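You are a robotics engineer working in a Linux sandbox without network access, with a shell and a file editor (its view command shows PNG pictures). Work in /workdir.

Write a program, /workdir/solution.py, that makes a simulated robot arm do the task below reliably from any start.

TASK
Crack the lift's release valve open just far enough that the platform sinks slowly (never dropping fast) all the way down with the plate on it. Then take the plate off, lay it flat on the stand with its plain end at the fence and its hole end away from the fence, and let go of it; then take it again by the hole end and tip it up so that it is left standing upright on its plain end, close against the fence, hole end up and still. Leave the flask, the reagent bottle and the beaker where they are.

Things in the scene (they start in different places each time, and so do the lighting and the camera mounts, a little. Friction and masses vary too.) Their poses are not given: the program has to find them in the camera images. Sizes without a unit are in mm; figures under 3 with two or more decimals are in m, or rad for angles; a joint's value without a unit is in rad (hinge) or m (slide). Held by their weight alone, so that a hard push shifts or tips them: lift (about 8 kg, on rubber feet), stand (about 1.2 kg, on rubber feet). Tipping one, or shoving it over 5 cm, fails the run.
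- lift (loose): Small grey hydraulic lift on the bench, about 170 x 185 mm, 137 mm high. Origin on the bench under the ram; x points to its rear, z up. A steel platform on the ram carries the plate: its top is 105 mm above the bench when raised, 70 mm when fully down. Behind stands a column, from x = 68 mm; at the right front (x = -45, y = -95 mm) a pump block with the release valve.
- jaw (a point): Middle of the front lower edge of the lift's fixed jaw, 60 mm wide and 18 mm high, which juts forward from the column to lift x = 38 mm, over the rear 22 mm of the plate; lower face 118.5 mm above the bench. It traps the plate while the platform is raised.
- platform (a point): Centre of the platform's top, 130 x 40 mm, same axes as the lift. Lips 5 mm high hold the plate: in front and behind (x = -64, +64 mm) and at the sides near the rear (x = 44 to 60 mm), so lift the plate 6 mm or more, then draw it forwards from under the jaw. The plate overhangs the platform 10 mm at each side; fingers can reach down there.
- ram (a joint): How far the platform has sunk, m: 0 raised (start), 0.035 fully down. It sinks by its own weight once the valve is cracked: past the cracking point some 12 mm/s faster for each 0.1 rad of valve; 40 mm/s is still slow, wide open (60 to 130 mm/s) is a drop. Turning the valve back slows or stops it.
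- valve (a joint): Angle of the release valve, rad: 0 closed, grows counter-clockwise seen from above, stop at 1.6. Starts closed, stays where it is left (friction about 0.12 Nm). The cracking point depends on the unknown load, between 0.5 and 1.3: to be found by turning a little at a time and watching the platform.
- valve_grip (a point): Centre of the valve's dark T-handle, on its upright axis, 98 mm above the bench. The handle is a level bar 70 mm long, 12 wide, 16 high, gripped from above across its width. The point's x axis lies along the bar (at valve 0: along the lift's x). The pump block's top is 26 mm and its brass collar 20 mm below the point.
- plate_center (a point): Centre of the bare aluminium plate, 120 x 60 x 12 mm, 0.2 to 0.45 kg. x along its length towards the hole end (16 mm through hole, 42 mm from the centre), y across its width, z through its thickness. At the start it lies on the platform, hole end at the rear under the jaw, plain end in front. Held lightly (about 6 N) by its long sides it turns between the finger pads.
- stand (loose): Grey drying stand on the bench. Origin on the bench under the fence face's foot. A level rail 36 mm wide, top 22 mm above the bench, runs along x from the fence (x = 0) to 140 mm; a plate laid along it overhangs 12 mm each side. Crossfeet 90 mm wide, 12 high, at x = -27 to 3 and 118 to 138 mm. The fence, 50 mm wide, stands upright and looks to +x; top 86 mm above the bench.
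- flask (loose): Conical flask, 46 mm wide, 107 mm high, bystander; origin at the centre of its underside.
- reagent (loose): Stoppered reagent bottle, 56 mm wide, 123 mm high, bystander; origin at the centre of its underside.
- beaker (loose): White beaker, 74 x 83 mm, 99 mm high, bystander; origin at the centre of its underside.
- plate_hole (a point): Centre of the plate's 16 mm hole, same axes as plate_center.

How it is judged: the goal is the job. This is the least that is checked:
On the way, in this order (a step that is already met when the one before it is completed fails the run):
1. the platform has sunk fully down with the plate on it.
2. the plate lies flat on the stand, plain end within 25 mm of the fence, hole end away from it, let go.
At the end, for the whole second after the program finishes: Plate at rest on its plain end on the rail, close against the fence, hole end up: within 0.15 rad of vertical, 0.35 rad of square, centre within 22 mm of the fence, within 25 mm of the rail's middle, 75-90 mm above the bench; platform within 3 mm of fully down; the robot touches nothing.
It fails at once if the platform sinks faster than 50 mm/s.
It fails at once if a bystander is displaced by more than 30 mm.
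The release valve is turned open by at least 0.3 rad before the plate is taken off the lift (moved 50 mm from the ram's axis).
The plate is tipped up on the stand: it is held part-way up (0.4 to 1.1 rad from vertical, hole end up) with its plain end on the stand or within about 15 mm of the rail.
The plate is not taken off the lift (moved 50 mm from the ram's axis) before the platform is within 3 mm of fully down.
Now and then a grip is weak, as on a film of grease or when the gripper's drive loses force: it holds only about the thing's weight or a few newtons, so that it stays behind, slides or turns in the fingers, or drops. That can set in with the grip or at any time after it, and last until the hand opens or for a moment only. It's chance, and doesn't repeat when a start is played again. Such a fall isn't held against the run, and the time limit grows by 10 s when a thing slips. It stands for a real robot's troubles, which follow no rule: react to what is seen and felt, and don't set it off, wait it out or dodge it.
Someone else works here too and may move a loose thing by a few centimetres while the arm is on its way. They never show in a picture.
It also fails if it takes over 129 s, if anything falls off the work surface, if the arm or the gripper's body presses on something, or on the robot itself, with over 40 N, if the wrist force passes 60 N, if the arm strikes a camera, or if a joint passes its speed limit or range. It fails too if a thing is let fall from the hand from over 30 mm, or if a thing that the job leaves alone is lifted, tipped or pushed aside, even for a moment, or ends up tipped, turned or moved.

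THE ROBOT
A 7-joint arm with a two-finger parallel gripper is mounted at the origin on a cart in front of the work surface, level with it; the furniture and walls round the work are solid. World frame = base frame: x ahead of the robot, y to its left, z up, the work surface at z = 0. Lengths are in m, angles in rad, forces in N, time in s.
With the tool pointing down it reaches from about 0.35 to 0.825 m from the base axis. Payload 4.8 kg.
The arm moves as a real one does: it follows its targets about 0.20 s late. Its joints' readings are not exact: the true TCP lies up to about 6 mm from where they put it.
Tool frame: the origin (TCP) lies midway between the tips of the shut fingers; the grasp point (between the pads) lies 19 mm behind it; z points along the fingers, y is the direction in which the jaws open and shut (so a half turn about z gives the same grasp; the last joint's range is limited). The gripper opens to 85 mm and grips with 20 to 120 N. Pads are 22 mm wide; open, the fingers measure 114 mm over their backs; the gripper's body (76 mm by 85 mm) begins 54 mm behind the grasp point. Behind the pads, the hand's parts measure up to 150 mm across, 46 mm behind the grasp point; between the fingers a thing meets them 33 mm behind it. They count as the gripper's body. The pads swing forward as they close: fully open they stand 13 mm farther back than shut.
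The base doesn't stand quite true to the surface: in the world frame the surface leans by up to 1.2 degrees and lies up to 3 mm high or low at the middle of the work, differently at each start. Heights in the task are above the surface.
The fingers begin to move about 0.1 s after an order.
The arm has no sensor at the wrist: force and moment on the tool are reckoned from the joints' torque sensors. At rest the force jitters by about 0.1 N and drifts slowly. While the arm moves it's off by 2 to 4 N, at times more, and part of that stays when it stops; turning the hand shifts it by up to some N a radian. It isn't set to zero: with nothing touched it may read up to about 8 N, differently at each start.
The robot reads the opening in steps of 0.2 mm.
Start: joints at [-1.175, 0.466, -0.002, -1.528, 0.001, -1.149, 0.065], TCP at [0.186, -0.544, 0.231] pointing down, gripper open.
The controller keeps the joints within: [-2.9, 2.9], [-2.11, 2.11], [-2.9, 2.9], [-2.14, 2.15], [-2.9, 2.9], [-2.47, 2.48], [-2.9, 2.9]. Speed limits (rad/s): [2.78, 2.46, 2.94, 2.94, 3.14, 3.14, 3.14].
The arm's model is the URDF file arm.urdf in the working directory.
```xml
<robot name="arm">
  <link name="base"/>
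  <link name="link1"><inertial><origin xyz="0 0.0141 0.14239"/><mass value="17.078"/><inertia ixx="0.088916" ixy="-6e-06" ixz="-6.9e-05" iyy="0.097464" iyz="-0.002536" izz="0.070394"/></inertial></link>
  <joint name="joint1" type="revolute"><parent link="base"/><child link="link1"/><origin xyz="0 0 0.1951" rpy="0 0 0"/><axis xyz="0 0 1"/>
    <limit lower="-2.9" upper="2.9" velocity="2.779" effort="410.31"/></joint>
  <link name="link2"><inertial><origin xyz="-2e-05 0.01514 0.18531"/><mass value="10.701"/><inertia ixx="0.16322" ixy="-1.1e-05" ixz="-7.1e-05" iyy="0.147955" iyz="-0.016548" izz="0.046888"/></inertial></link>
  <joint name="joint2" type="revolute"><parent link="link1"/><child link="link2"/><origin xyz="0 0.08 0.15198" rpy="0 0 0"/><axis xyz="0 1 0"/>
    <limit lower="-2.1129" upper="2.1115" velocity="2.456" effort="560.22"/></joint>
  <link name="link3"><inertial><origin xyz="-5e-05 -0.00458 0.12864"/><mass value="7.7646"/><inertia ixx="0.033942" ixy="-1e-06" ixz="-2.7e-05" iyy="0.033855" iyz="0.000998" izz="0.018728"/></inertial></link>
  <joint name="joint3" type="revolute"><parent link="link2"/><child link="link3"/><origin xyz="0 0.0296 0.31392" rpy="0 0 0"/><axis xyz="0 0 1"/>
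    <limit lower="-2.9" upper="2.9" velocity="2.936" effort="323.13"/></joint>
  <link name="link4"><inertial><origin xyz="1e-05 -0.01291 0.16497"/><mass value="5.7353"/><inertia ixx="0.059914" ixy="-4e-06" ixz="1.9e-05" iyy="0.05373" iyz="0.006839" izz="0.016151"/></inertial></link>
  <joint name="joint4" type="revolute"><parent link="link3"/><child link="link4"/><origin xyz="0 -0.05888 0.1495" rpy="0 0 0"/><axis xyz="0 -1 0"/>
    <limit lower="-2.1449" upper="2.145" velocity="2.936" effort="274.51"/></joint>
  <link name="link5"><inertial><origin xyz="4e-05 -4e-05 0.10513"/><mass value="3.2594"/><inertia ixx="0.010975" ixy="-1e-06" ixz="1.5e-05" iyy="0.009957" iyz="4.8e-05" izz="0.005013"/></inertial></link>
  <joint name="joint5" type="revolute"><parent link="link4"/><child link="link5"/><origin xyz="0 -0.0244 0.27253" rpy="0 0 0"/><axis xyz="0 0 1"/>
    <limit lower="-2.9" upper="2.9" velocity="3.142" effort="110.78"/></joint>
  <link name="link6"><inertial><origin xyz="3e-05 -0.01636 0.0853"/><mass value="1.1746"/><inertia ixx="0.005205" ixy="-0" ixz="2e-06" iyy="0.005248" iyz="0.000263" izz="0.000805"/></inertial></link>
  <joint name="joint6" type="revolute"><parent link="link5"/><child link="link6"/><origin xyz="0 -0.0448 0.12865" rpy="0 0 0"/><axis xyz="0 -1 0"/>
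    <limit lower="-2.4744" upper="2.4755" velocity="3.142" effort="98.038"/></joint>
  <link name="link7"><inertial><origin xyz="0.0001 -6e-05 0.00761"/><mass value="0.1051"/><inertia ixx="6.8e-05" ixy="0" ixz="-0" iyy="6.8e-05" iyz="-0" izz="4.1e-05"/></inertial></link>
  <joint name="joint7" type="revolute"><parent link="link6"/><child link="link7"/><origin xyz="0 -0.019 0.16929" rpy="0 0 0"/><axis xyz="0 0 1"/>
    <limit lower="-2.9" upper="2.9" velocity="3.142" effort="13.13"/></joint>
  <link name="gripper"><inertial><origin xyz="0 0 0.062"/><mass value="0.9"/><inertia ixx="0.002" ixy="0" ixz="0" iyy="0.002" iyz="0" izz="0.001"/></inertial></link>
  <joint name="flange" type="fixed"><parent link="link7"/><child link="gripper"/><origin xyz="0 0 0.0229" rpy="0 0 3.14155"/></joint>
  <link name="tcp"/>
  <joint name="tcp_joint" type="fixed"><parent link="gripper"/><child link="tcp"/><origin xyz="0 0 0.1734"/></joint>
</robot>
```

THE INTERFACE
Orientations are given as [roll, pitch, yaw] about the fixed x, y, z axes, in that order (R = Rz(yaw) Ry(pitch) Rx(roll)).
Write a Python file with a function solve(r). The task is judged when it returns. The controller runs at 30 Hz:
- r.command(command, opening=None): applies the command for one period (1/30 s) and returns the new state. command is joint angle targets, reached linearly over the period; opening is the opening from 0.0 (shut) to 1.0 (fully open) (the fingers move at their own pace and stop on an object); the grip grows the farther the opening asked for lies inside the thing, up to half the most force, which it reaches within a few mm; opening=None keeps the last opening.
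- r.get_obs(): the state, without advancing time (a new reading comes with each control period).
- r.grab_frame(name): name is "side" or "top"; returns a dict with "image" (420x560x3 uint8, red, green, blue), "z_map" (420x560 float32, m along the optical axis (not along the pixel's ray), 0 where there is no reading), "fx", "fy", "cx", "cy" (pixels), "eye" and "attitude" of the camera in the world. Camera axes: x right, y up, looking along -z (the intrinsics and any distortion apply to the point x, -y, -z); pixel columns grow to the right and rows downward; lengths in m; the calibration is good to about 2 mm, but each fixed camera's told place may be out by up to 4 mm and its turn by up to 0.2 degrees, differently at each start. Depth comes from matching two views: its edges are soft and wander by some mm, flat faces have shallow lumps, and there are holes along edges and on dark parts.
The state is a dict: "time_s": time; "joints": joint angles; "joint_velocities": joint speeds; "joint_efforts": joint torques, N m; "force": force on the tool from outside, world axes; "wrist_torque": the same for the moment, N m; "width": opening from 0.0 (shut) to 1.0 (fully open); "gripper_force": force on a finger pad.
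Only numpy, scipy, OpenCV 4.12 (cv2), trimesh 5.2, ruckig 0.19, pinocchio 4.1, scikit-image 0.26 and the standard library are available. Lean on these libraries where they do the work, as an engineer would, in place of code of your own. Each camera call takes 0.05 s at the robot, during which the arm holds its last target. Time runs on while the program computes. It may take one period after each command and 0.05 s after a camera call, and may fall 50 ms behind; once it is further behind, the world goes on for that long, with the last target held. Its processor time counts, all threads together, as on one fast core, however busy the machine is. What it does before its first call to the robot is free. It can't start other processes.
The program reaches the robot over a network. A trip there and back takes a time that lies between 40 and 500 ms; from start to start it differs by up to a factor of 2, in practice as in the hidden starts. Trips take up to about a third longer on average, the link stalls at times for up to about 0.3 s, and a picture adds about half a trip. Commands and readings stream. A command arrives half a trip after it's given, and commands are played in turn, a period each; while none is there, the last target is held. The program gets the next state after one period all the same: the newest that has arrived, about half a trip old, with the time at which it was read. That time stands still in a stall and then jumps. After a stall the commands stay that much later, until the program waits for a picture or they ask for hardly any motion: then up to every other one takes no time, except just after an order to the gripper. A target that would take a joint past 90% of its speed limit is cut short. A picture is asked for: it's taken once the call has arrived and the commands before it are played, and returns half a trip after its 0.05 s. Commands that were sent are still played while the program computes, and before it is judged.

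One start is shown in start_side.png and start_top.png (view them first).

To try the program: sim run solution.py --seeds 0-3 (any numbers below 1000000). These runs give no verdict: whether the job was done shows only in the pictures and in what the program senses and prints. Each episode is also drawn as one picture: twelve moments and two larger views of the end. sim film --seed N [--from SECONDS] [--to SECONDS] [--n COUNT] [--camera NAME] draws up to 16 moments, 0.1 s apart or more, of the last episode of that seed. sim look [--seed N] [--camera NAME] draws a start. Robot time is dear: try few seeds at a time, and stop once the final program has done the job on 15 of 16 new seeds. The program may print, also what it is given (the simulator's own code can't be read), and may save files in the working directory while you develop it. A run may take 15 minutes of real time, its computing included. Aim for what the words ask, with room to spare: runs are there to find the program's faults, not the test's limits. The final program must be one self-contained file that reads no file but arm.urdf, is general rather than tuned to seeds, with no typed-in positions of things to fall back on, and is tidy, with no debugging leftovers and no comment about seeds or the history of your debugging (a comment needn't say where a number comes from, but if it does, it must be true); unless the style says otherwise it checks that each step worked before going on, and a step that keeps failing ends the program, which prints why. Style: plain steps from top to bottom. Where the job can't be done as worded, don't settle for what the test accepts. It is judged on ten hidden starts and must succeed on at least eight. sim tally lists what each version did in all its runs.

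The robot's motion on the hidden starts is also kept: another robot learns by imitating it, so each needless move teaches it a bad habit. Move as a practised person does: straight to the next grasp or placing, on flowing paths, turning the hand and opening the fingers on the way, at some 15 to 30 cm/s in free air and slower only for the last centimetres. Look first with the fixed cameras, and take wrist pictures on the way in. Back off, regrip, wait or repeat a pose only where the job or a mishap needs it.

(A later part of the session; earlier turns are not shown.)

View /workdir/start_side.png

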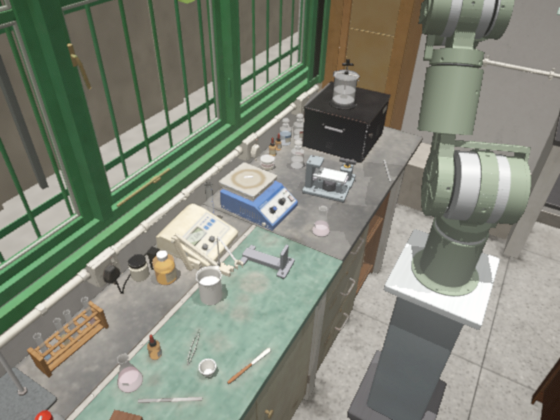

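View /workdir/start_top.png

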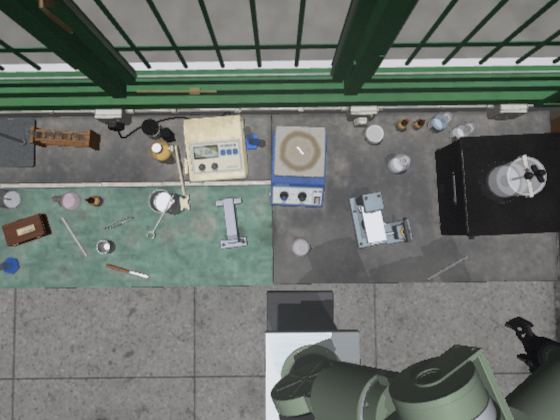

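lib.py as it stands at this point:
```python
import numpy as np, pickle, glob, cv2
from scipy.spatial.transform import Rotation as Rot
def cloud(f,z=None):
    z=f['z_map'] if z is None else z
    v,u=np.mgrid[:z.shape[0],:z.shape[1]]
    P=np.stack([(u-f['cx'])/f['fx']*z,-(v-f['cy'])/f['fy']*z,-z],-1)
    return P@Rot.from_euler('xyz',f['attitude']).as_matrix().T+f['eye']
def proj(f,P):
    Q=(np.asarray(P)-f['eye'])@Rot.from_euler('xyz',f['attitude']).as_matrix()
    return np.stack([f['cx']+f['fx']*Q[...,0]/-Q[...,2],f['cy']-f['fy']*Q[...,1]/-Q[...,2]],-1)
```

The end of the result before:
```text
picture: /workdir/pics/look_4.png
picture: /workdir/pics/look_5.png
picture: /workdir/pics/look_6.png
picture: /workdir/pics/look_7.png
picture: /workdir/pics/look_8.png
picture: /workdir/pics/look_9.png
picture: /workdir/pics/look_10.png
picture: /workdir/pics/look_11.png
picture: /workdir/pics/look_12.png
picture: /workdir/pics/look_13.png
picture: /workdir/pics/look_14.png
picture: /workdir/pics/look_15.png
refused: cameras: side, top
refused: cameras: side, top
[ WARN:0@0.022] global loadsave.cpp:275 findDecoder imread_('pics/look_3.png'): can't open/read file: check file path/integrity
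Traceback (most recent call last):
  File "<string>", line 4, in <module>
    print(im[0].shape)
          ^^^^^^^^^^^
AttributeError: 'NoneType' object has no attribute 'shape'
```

```bash
cd /workdir; python -c "
import cv2,numpy as np
im=[cv2.resize(cv2.imread(f'pics/look_{i}.png')[120:310,130:470],None,fx=1.6,fy=1.6,interpolation=cv2.INTER_CUBIC) for i in range(4,16)]
cv2.imwrite('pics/a.png',np.vstack([np.hstack(im[i:i+3]) for i in range(0,12,3)]))"
```

View /workdir/pics/a.png

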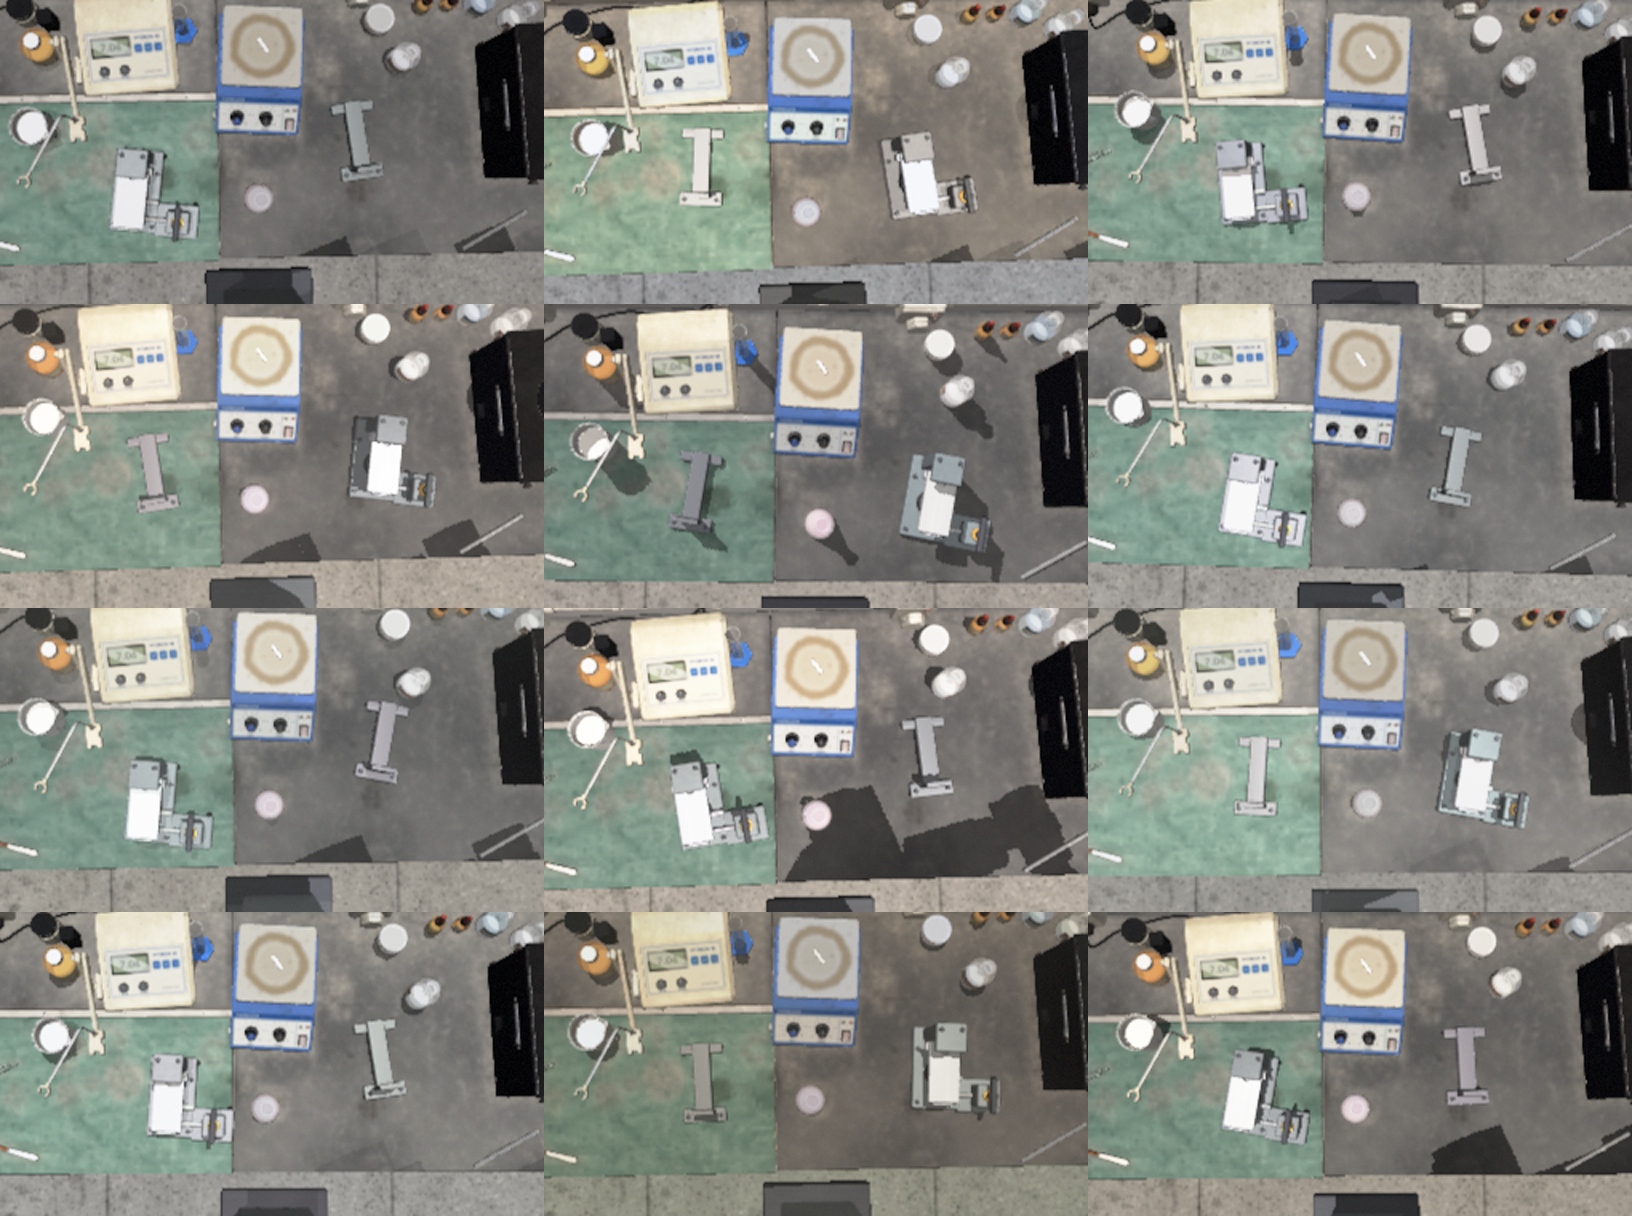

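```bash
cd /workdir; cat > per.py <<'E'
import numpy as np, cv2, pickle, glob, time
from scipy.spatial.transform import Rotation as Rot
from scipy import ndimage, optimize
from lib import *
def box(x0,x1,y0,y1,z0,z1): return np.array([[x0,y0,z0],[x1,y1,z1]])/1000
STAND=[box(0,140,-18,18,3,22),box(-27,3,-45,45,3,12),box(118,138,-45,45,3,12),box(-10,0,-25,25,3,86)]
LIFT=[box(-70,100,-55,55,4,16),box(-75,-15,-130,-55,4,16),box(68,100,-30,30,16,137),box(38,68,-30,30,118.5,137),box(-67,-23,-117,-73,16,72),
      box(-60,60,-30,30,105,117),box(-65,65,-20,20,95,105),box(-80,-10,-101,-89,90,106)]
def bench(f):
    z=f['z_map'];P=cloud(f)[::2,::2];z=z[::2,::2]
    m=(z>0)&(P[...,0]>.33)&(P[...,0]<.8)&(abs(P[...,1])<.6)&(abs(P[...,2])<.04)
    Q=P[m]; w=np.ones(len(Q),bool); A=np.c_[Q[:,0]-.55,Q[:,1],np.ones(len(Q))]
    for i in range(8):
        c=np.linalg.lstsq(A[w],Q[w,2],rcond=None)[0]; r=Q[:,2]-A@c; w=abs(r)<2*r[w].std()+.001
    return c
def fix(f):
    c=bench(f); f=dict(f); f['z_map']=f['z_map']*f['eye'][2]/(f['eye'][2]-c[2]); return f,c
def T(p,c):
    n=np.array([-c[0],-c[1],1]);n/=np.linalg.norm(n)
    x=np.array([np.cos(p[2]),np.sin(p[2]),0]);x-=n*(x@n);x/=np.linalg.norm(x)
    M=np.eye(4);M[:3,:3]=np.c_[x,np.cross(n,x),n];M[:3,3]=[p[0],p[1],c[0]*(p[0]-.55)+c[1]*p[1]+(p[3] if len(p)>3 else 0)];return M
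def tf(M,P): return P@M[:3,:3].T+M[:3,3]
def coarse(f,c,boxes):
    P=cloud(f)[f['z_map']>0];h=P[:,2]-c[0]*(P[:,0]-.55)-c[1]*P[:,1]
    s=.004;i=np.round((P[:,0]-.2)/s).astype(int);j=np.round((P[:,1]+.65)/s).astype(int);m=(i>=0)&(i<180)&(j>=0)&(j<325)&(h<.3)
    H=np.full((180,325),-1.,'f4');np.maximum.at(H,(i[m],j[m]),h[m])
    idx=ndimage.distance_transform_edt(H<-.02,return_distances=False,return_indices=True);H=np.sqrt(np.clip(H[tuple(idx)],0,.16)+.005)
    g=np.mgrid[-42:43,-42:43].transpose(1,2,0)*s;best=(9,)
    mid=(np.min(boxes,(0,1))+np.max(boxes,(0,1)))[:2]/2
    for a in np.arange(-.6,.61,.04):
        R=np.array([[np.cos(a),-np.sin(a)],[np.sin(a),np.cos(a)]]);q=g@R+mid;t=np.zeros(g.shape[:2],'f4')
        for b in boxes: t=np.maximum(t,((q>=b[0,:2])&(q<=b[1,:2])).all(-1)*np.float32(b[1,2]))
        mk=cv2.dilate((t>0).astype('f4'),np.ones((9,9)))
        e=cv2.matchTemplate(H,np.sqrt(cv2.GaussianBlur(t,(0,0),1)+.005),cv2.TM_SQDIFF,mask=mk)/mk.sum();k=np.unravel_index(e.argmin(),e.shape)
        if e[k]<best[0]: best=(e[k],*(np.array([.2+(k[0]+42)*s,-.65+(k[1]+42)*s])-R@mid),a)
    return np.array(best[1:]),best[0]
def hit(boxes,o,D):
    B=np.array(boxes);t=(B[:,:,None,:]-o)/np.where(abs(D)<1e-9,1e-9,D)[None,None]
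    a=t.min(1).max(-1);b=t.max(1).min(-1);return np.where(a<=b,a,np.inf).min(0)
def edges(boxes,eye,step=.004,use=None):
    Ps=[];Ds=[];I=[]
    for n,b in enumerate(boxes):
        for ax in range(3):
            u,v=[k for k in range(3) if k!=ax];L=b[1,ax]-b[0,ax];N=max(int(L/step),1)
            for i in(0,1):
                for j in(0,1):
                    P=np.zeros((N,3));P[:,ax]=b[0,ax]+(np.arange(N)+.5)/N*L;P[:,u]=b[i,u];P[:,v]=b[j,v];Ps.append(P);Ds.append(np.tile(np.eye(3)[ax],(N,1)));I.append(np.full(N,n))
    P=np.vstack(Ps);D=np.vstack(Ds);I=np.concatenate(I)
    ins=np.array([((P>=b[0]-1e-5)&(P<=b[1]+1e-5)).all(1) for b in boxes]).sum(0)
    m=(hit(boxes,eye,P-eye)>1-5e-4)&(ins<2)
    return P[m],D[m],I[m]
def draw(f,M,boxes,half=45,k=9,pts=True):
    eye=tf(np.linalg.inv(M),f['eye']);P,_,_=edges(boxes,eye);uv=proj(f,tf(M,P));c=np.round(uv.mean(0)).astype(int)-half
    im=cv2.resize(np.ascontiguousarray(f['image'][c[1]:c[1]+2*half,c[0]:c[0]+2*half,::-1]),None,fx=k,fy=k,interpolation=cv2.INTER_CUBIC)
    if pts:
        for p in (uv-c+.5)*k-.5: cv2.circle(im,tuple(np.round(p).astype(int)),1,(0,0,255),-1)
    return im
if __name__=='__main__':
    rows=[]
    for p in sorted(glob.glob('data/g*')):
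        o,fr=pickle.load(open(p,'rb'));ft,c=fix(fr[0][1]);fs,_=fix(fr[1][1]);row=[]
        for B in(LIFT,STAND):
            t=time.time();ps,e=coarse(ft,c,B);print(ps,e,time.time()-t)
            row+=[draw(f,T(ps,c),B,36,7) for f in(ft,fs)]
        rows.append(np.hstack(row))
    cv2.imwrite('pics/a.png',np.vstack(rows))
E
python per.py
```

View /workdir/pics/a.png

```text
[ 0.48810216 -0.21138579 -0.16      ] 0.0024435562 0.7443203926086426
[ 0.4731194  0.2994302 -0.24     ] 0.00050914916 0.7229630947113037
[0.4365084  0.27907011 0.04      ] 0.001804644 0.7439522743225098
[ 0.4756807  -0.21348482 -0.08      ] 0.00046229642 0.7063865661621094
[0.44674923 0.2887658  0.2       ] 0.0015877616 0.8053576946258545
[ 0.49554519 -0.1722594   0.04      ] 0.00044960363 0.946047306060791
[ 0.50564943 -0.21526081 -0.2       ] 0.0024331668 0.81076979637146
[0.47554519 0.3077406  0.04      ] 0.00042230348 0.7485113143920898
```

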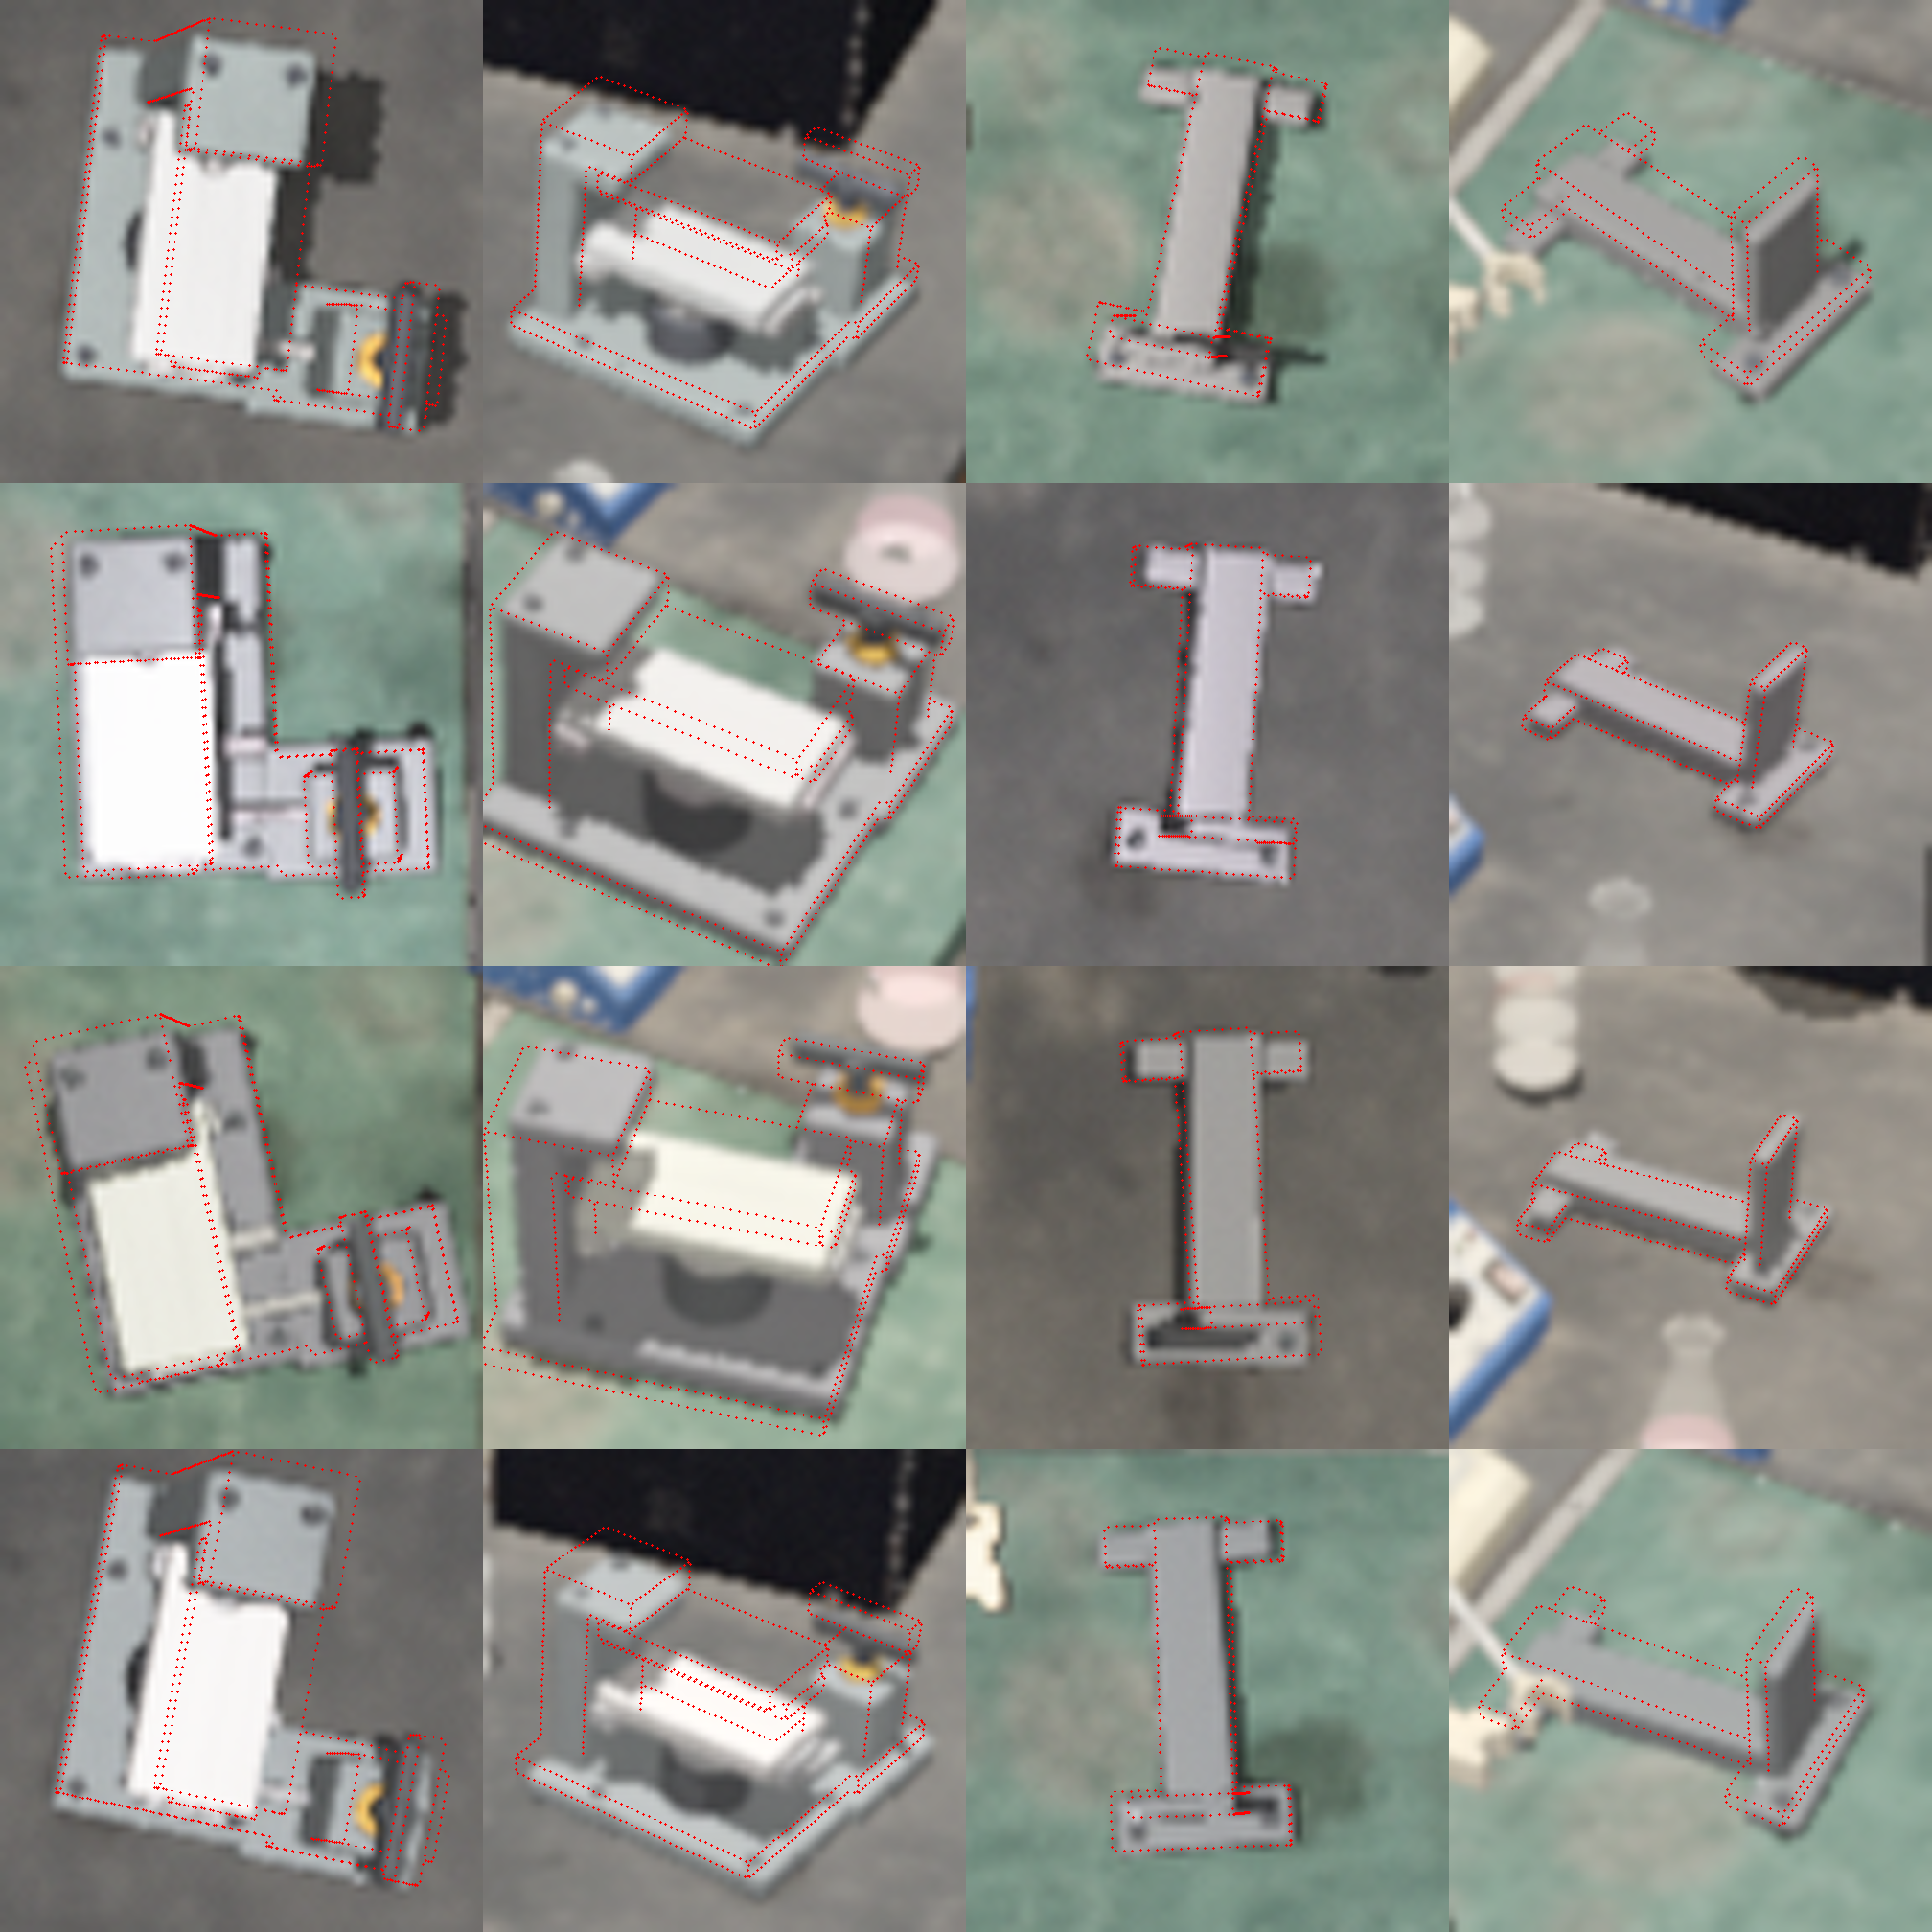

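```bash
cd /workdir; cat > v3.py <<'E'
from per import *
for p in sorted(glob.glob('data/g*')):
    o,fr=pickle.load(open(p,'rb'));ft,c=fix(fr[0][1]);ps,e=coarse(ft,c,LIFT);M=T(ps,c)
    for k in (0,1,6,7):
        f,c2=fix(fr[k][1]);Q=tf(np.linalg.inv(T(ps,c2)),cloud(f)[f['z_map']>0])*1000
        def h(x0,x1,y0,y1):
            m=(Q[:,0]>x0)&(Q[:,0]<x1)&(Q[:,1]>y0)&(Q[:,1]<y1);return np.median(Q[m,2]).round(1) if m.any() else None
        print(p,k,c2.round(4),'plate',h(-45,20,-18,18),'jaw',h(50,85,-15,15),'base',h(-55,50,40,48))
E
python v3.py
```

```text
data/g0_951.pkl 0 [ 0.0058  0.0157 -0.0017] plate 83.4 jaw 133.5 base 18.9
data/g0_951.pkl 1 [ 0.0116  0.0145 -0.0093] plate 67.2 jaw 128.0 base 72.5
data/g0_951.pkl 6 [ 0.0035  0.0155 -0.0018] plate 81.0 jaw 137.1 base 20.4
data/g0_951.pkl 7 [ 0.0127  0.016  -0.0092] plate 68.3 jaw 88.3 base 67.5
data/g1_952.pkl 0 [ 0.017   0.0029 -0.0032] plate 91.7 jaw 136.1 base 22.3
data/g1_952.pkl 1 [ 0.0235 -0.0001 -0.0017] plate 87.6 jaw 96.8 base 13.0
data/g1_952.pkl 6 [ 0.0179  0.003  -0.0032] plate 80.6 jaw 133.2 base 18.3
data/g1_952.pkl 7 [ 0.0221  0.0009 -0.002 ] plate 82.2 jaw 95.2 base 13.6
data/g2_949.pkl 0 [-0.0181  0.0007 -0.0069] plate 83.1 jaw 137.2 base 8.4
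data/g2_949.pkl 1 [-0.0087 -0.0045  0.003 ] plate 69.3 jaw 99.4 base 4.6
data/g2_949.pkl 6 [-0.0172  0.0024 -0.0069] plate 81.2 jaw 136.6 base 10.5
data/g2_949.pkl 7 [-0.0108 -0.0028  0.0024] plate 63.6 jaw 93.0 base 2.9
data/g3_953.pkl 0 [-0.0001  0.0113  0.013 ] plate 85.0 jaw 133.9 base 16.3
data/g3_953.pkl 1 [ 0.0015  0.0111 -0.0065] plate 71.8 jaw 121.6 base 41.3
data/g3_953.pkl 6 [-0.0022  0.0121  0.0128] plate 79.5 jaw 136.2 base 16.1
data/g3_953.pkl 7 [ 0.0023  0.0114 -0.0062] plate 75.4 jaw 118.9 base 64.0
```

```bash
cd /workdir; sim film --seed 3 --from 0 --to 1.5 --n 16 --camera side; sim look --seed 3 --camera side; ls pics
```

```text
picture: /workdir/pics/part_0_3.png
picture: /workdir/pics/look_16.png
a.png
look_1.png
look_10.png
look_11.png
look_12.png
look_13.png
look_14.png
look_15.png
look_16.png
look_2.png
look_4.png
look_5.png
look_6.png
look_7.png
look_8.png
look_9.png
part_0_3.png
```

View /workdir/pics/part_0_3.png

```bash
cd /workdir; cat > v4.py <<'E'
from per import *
o,fr=pickle.load(open('data/g1_952.pkl','rb'))
ims=[cv2.imread('pics/look_16.png')]+[fr[k][1]['image'][...,::-1] for k in(1,3,7)]
cv2.imwrite('pics/a.png',np.hstack([cv2.resize(np.ascontiguousarray(i[210:310,240:340]),None,fx=5,fy=5,interpolation=cv2.INTER_CUBIC) for i in ims]))
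E
python v4.py
```

View /workdir/pics/a.png

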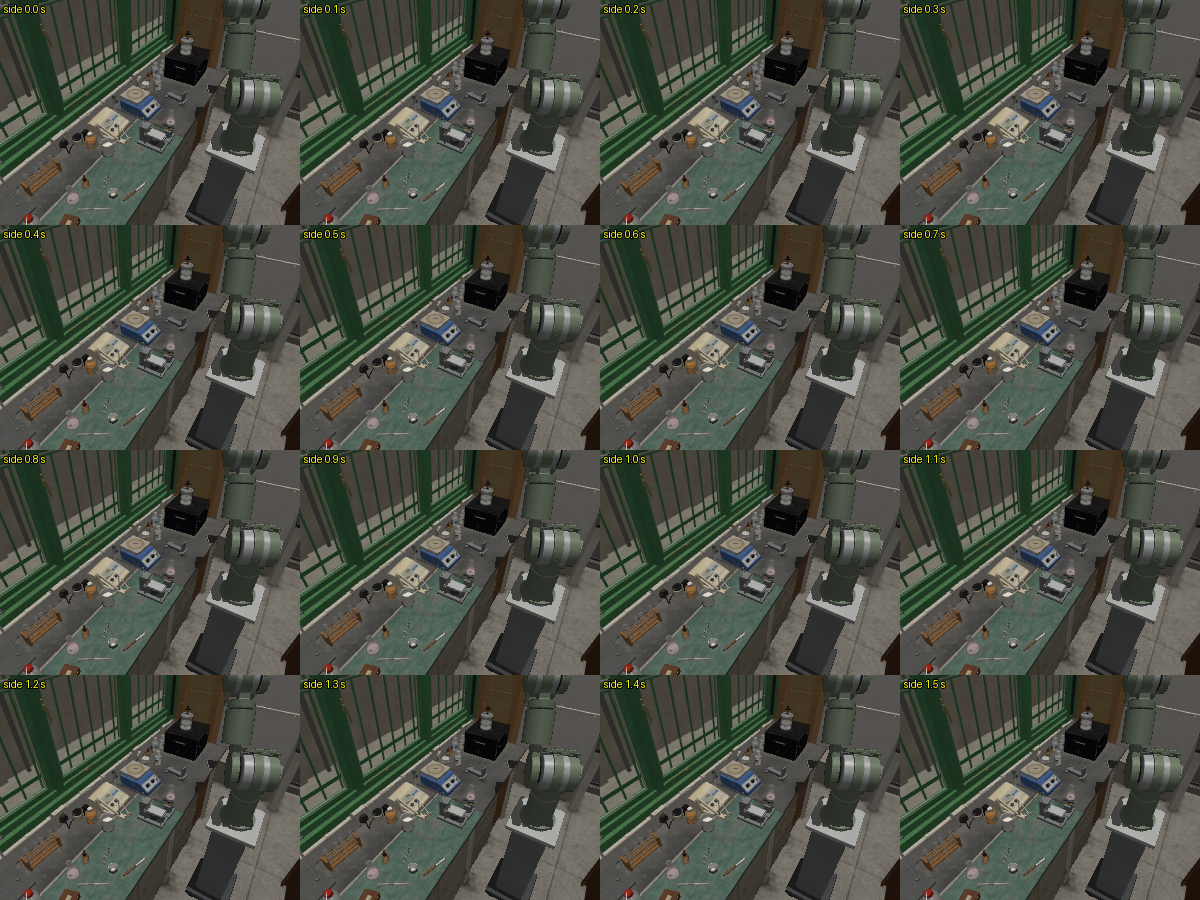

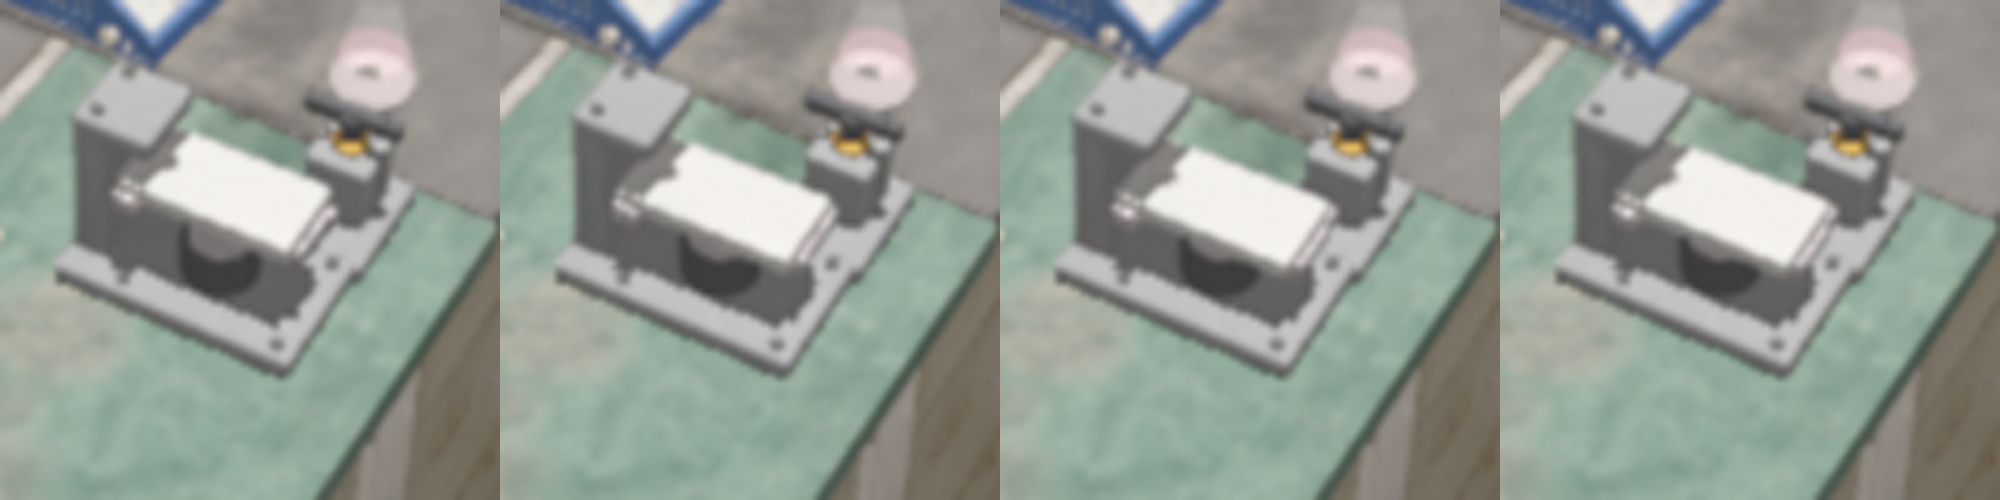

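```bash
cd /workdir; cat > grab2.py <<'E'
import numpy as np, pickle, os
def solve(r):
    o=r.get_obs(); q=o['joints'].copy()
    for i in range(90): r.command(q)
    fr=[]
    for i in range(2):
        for n in ("top","side"):
            f=r.grab_frame(n); fr.append((n,f)); print(n,r.get_obs()['time_s'])
    pickle.dump((o,fr),open(f'data/h_{fr[0][1]["eye"][0]:.4f}.pkl','wb'))
E
sim run grab2.py --seeds 3-4
cat > v3.py <<'E'
from per import *
for p in sorted(glob.glob('data/h*')):
    o,fr=pickle.load(open(p,'rb'));ft,c=fix(fr[0][1]);ps,e=coarse(ft,c,LIFT);M=T(ps,c)
    for k in (0,2):
        f,c2=fix(fr[k][1]);Q=tf(np.linalg.inv(T(ps,c2)),cloud(f)[f['z_map']>0])*1000
        def h(x0,x1,y0,y1):
            m=(Q[:,0]>x0)&(Q[:,0]<x1)&(Q[:,1]>y0)&(Q[:,1]<y1);return np.median(Q[m,2]).round(1) if m.any() else None
        print(p,k,c2.round(4),'plate',h(-45,20,-18,18),'jaw',h(50,85,-15,15),'base',h(-55,50,40,48))
E
python v3.py; sim film --seed 3 --from 0 --to 3 --n 4 --camera side; for s in 0 1 2 4; do sim look --seed $s --camera side; done; ls -t pics | head
```

```text
seed 3: ran (5.77 s)
  peaks (forces smoothed over 0.04 s; joint_speed as a share of its limit): {'wrist_N': 0.15, 'joint_speed': 0.0}
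  printed:
    top 3.2583
    side 3.625
    top 4.0
    side 4.3583
seed 4: ran (6.47 s)
  peaks (forces smoothed over 0.04 s; joint_speed as a share of its limit): {'wrist_N': 0.03, 'joint_speed': 0.0}
  printed:
    top 3.3417
    side 3.8667
    top 4.5667
    side 4.9917
seed 3 drawn, picture: /workdir/pics/film_6_3.png
seed 4 drawn, picture: /workdir/pics/film_6_4.png
2 run
data/h_0.4554.pkl 0 [ 0.0208  0.0032 -0.0031] plate 79.3 jaw 134.6 base 13.6
data/h_0.4554.pkl 2 [ 0.0169  0.0033 -0.0034] plate 81.7 jaw 136.2 base 17.8
data/h_0.5020.pkl 0 [-0.0155 -0.0034 -0.0033] plate 82.5 jaw 132.4 base 17.5
data/h_0.5020.pkl 2 [-0.0139 -0.0035 -0.0033] plate 82.6 jaw 131.8 base 16.3
picture: /workdir/pics/part_1_3.png
picture: /workdir/pics/look_17.png
picture: /workdir/pics/look_18.png
picture: /workdir/pics/look_19.png
picture: /workdir/pics/look_20.png
look_20.png
look_19.png
look_18.png
look_17.png
part_1_3.png
film_6_4.png
film_6_3.png
a.png
look_16.png
part_0_3.png
```

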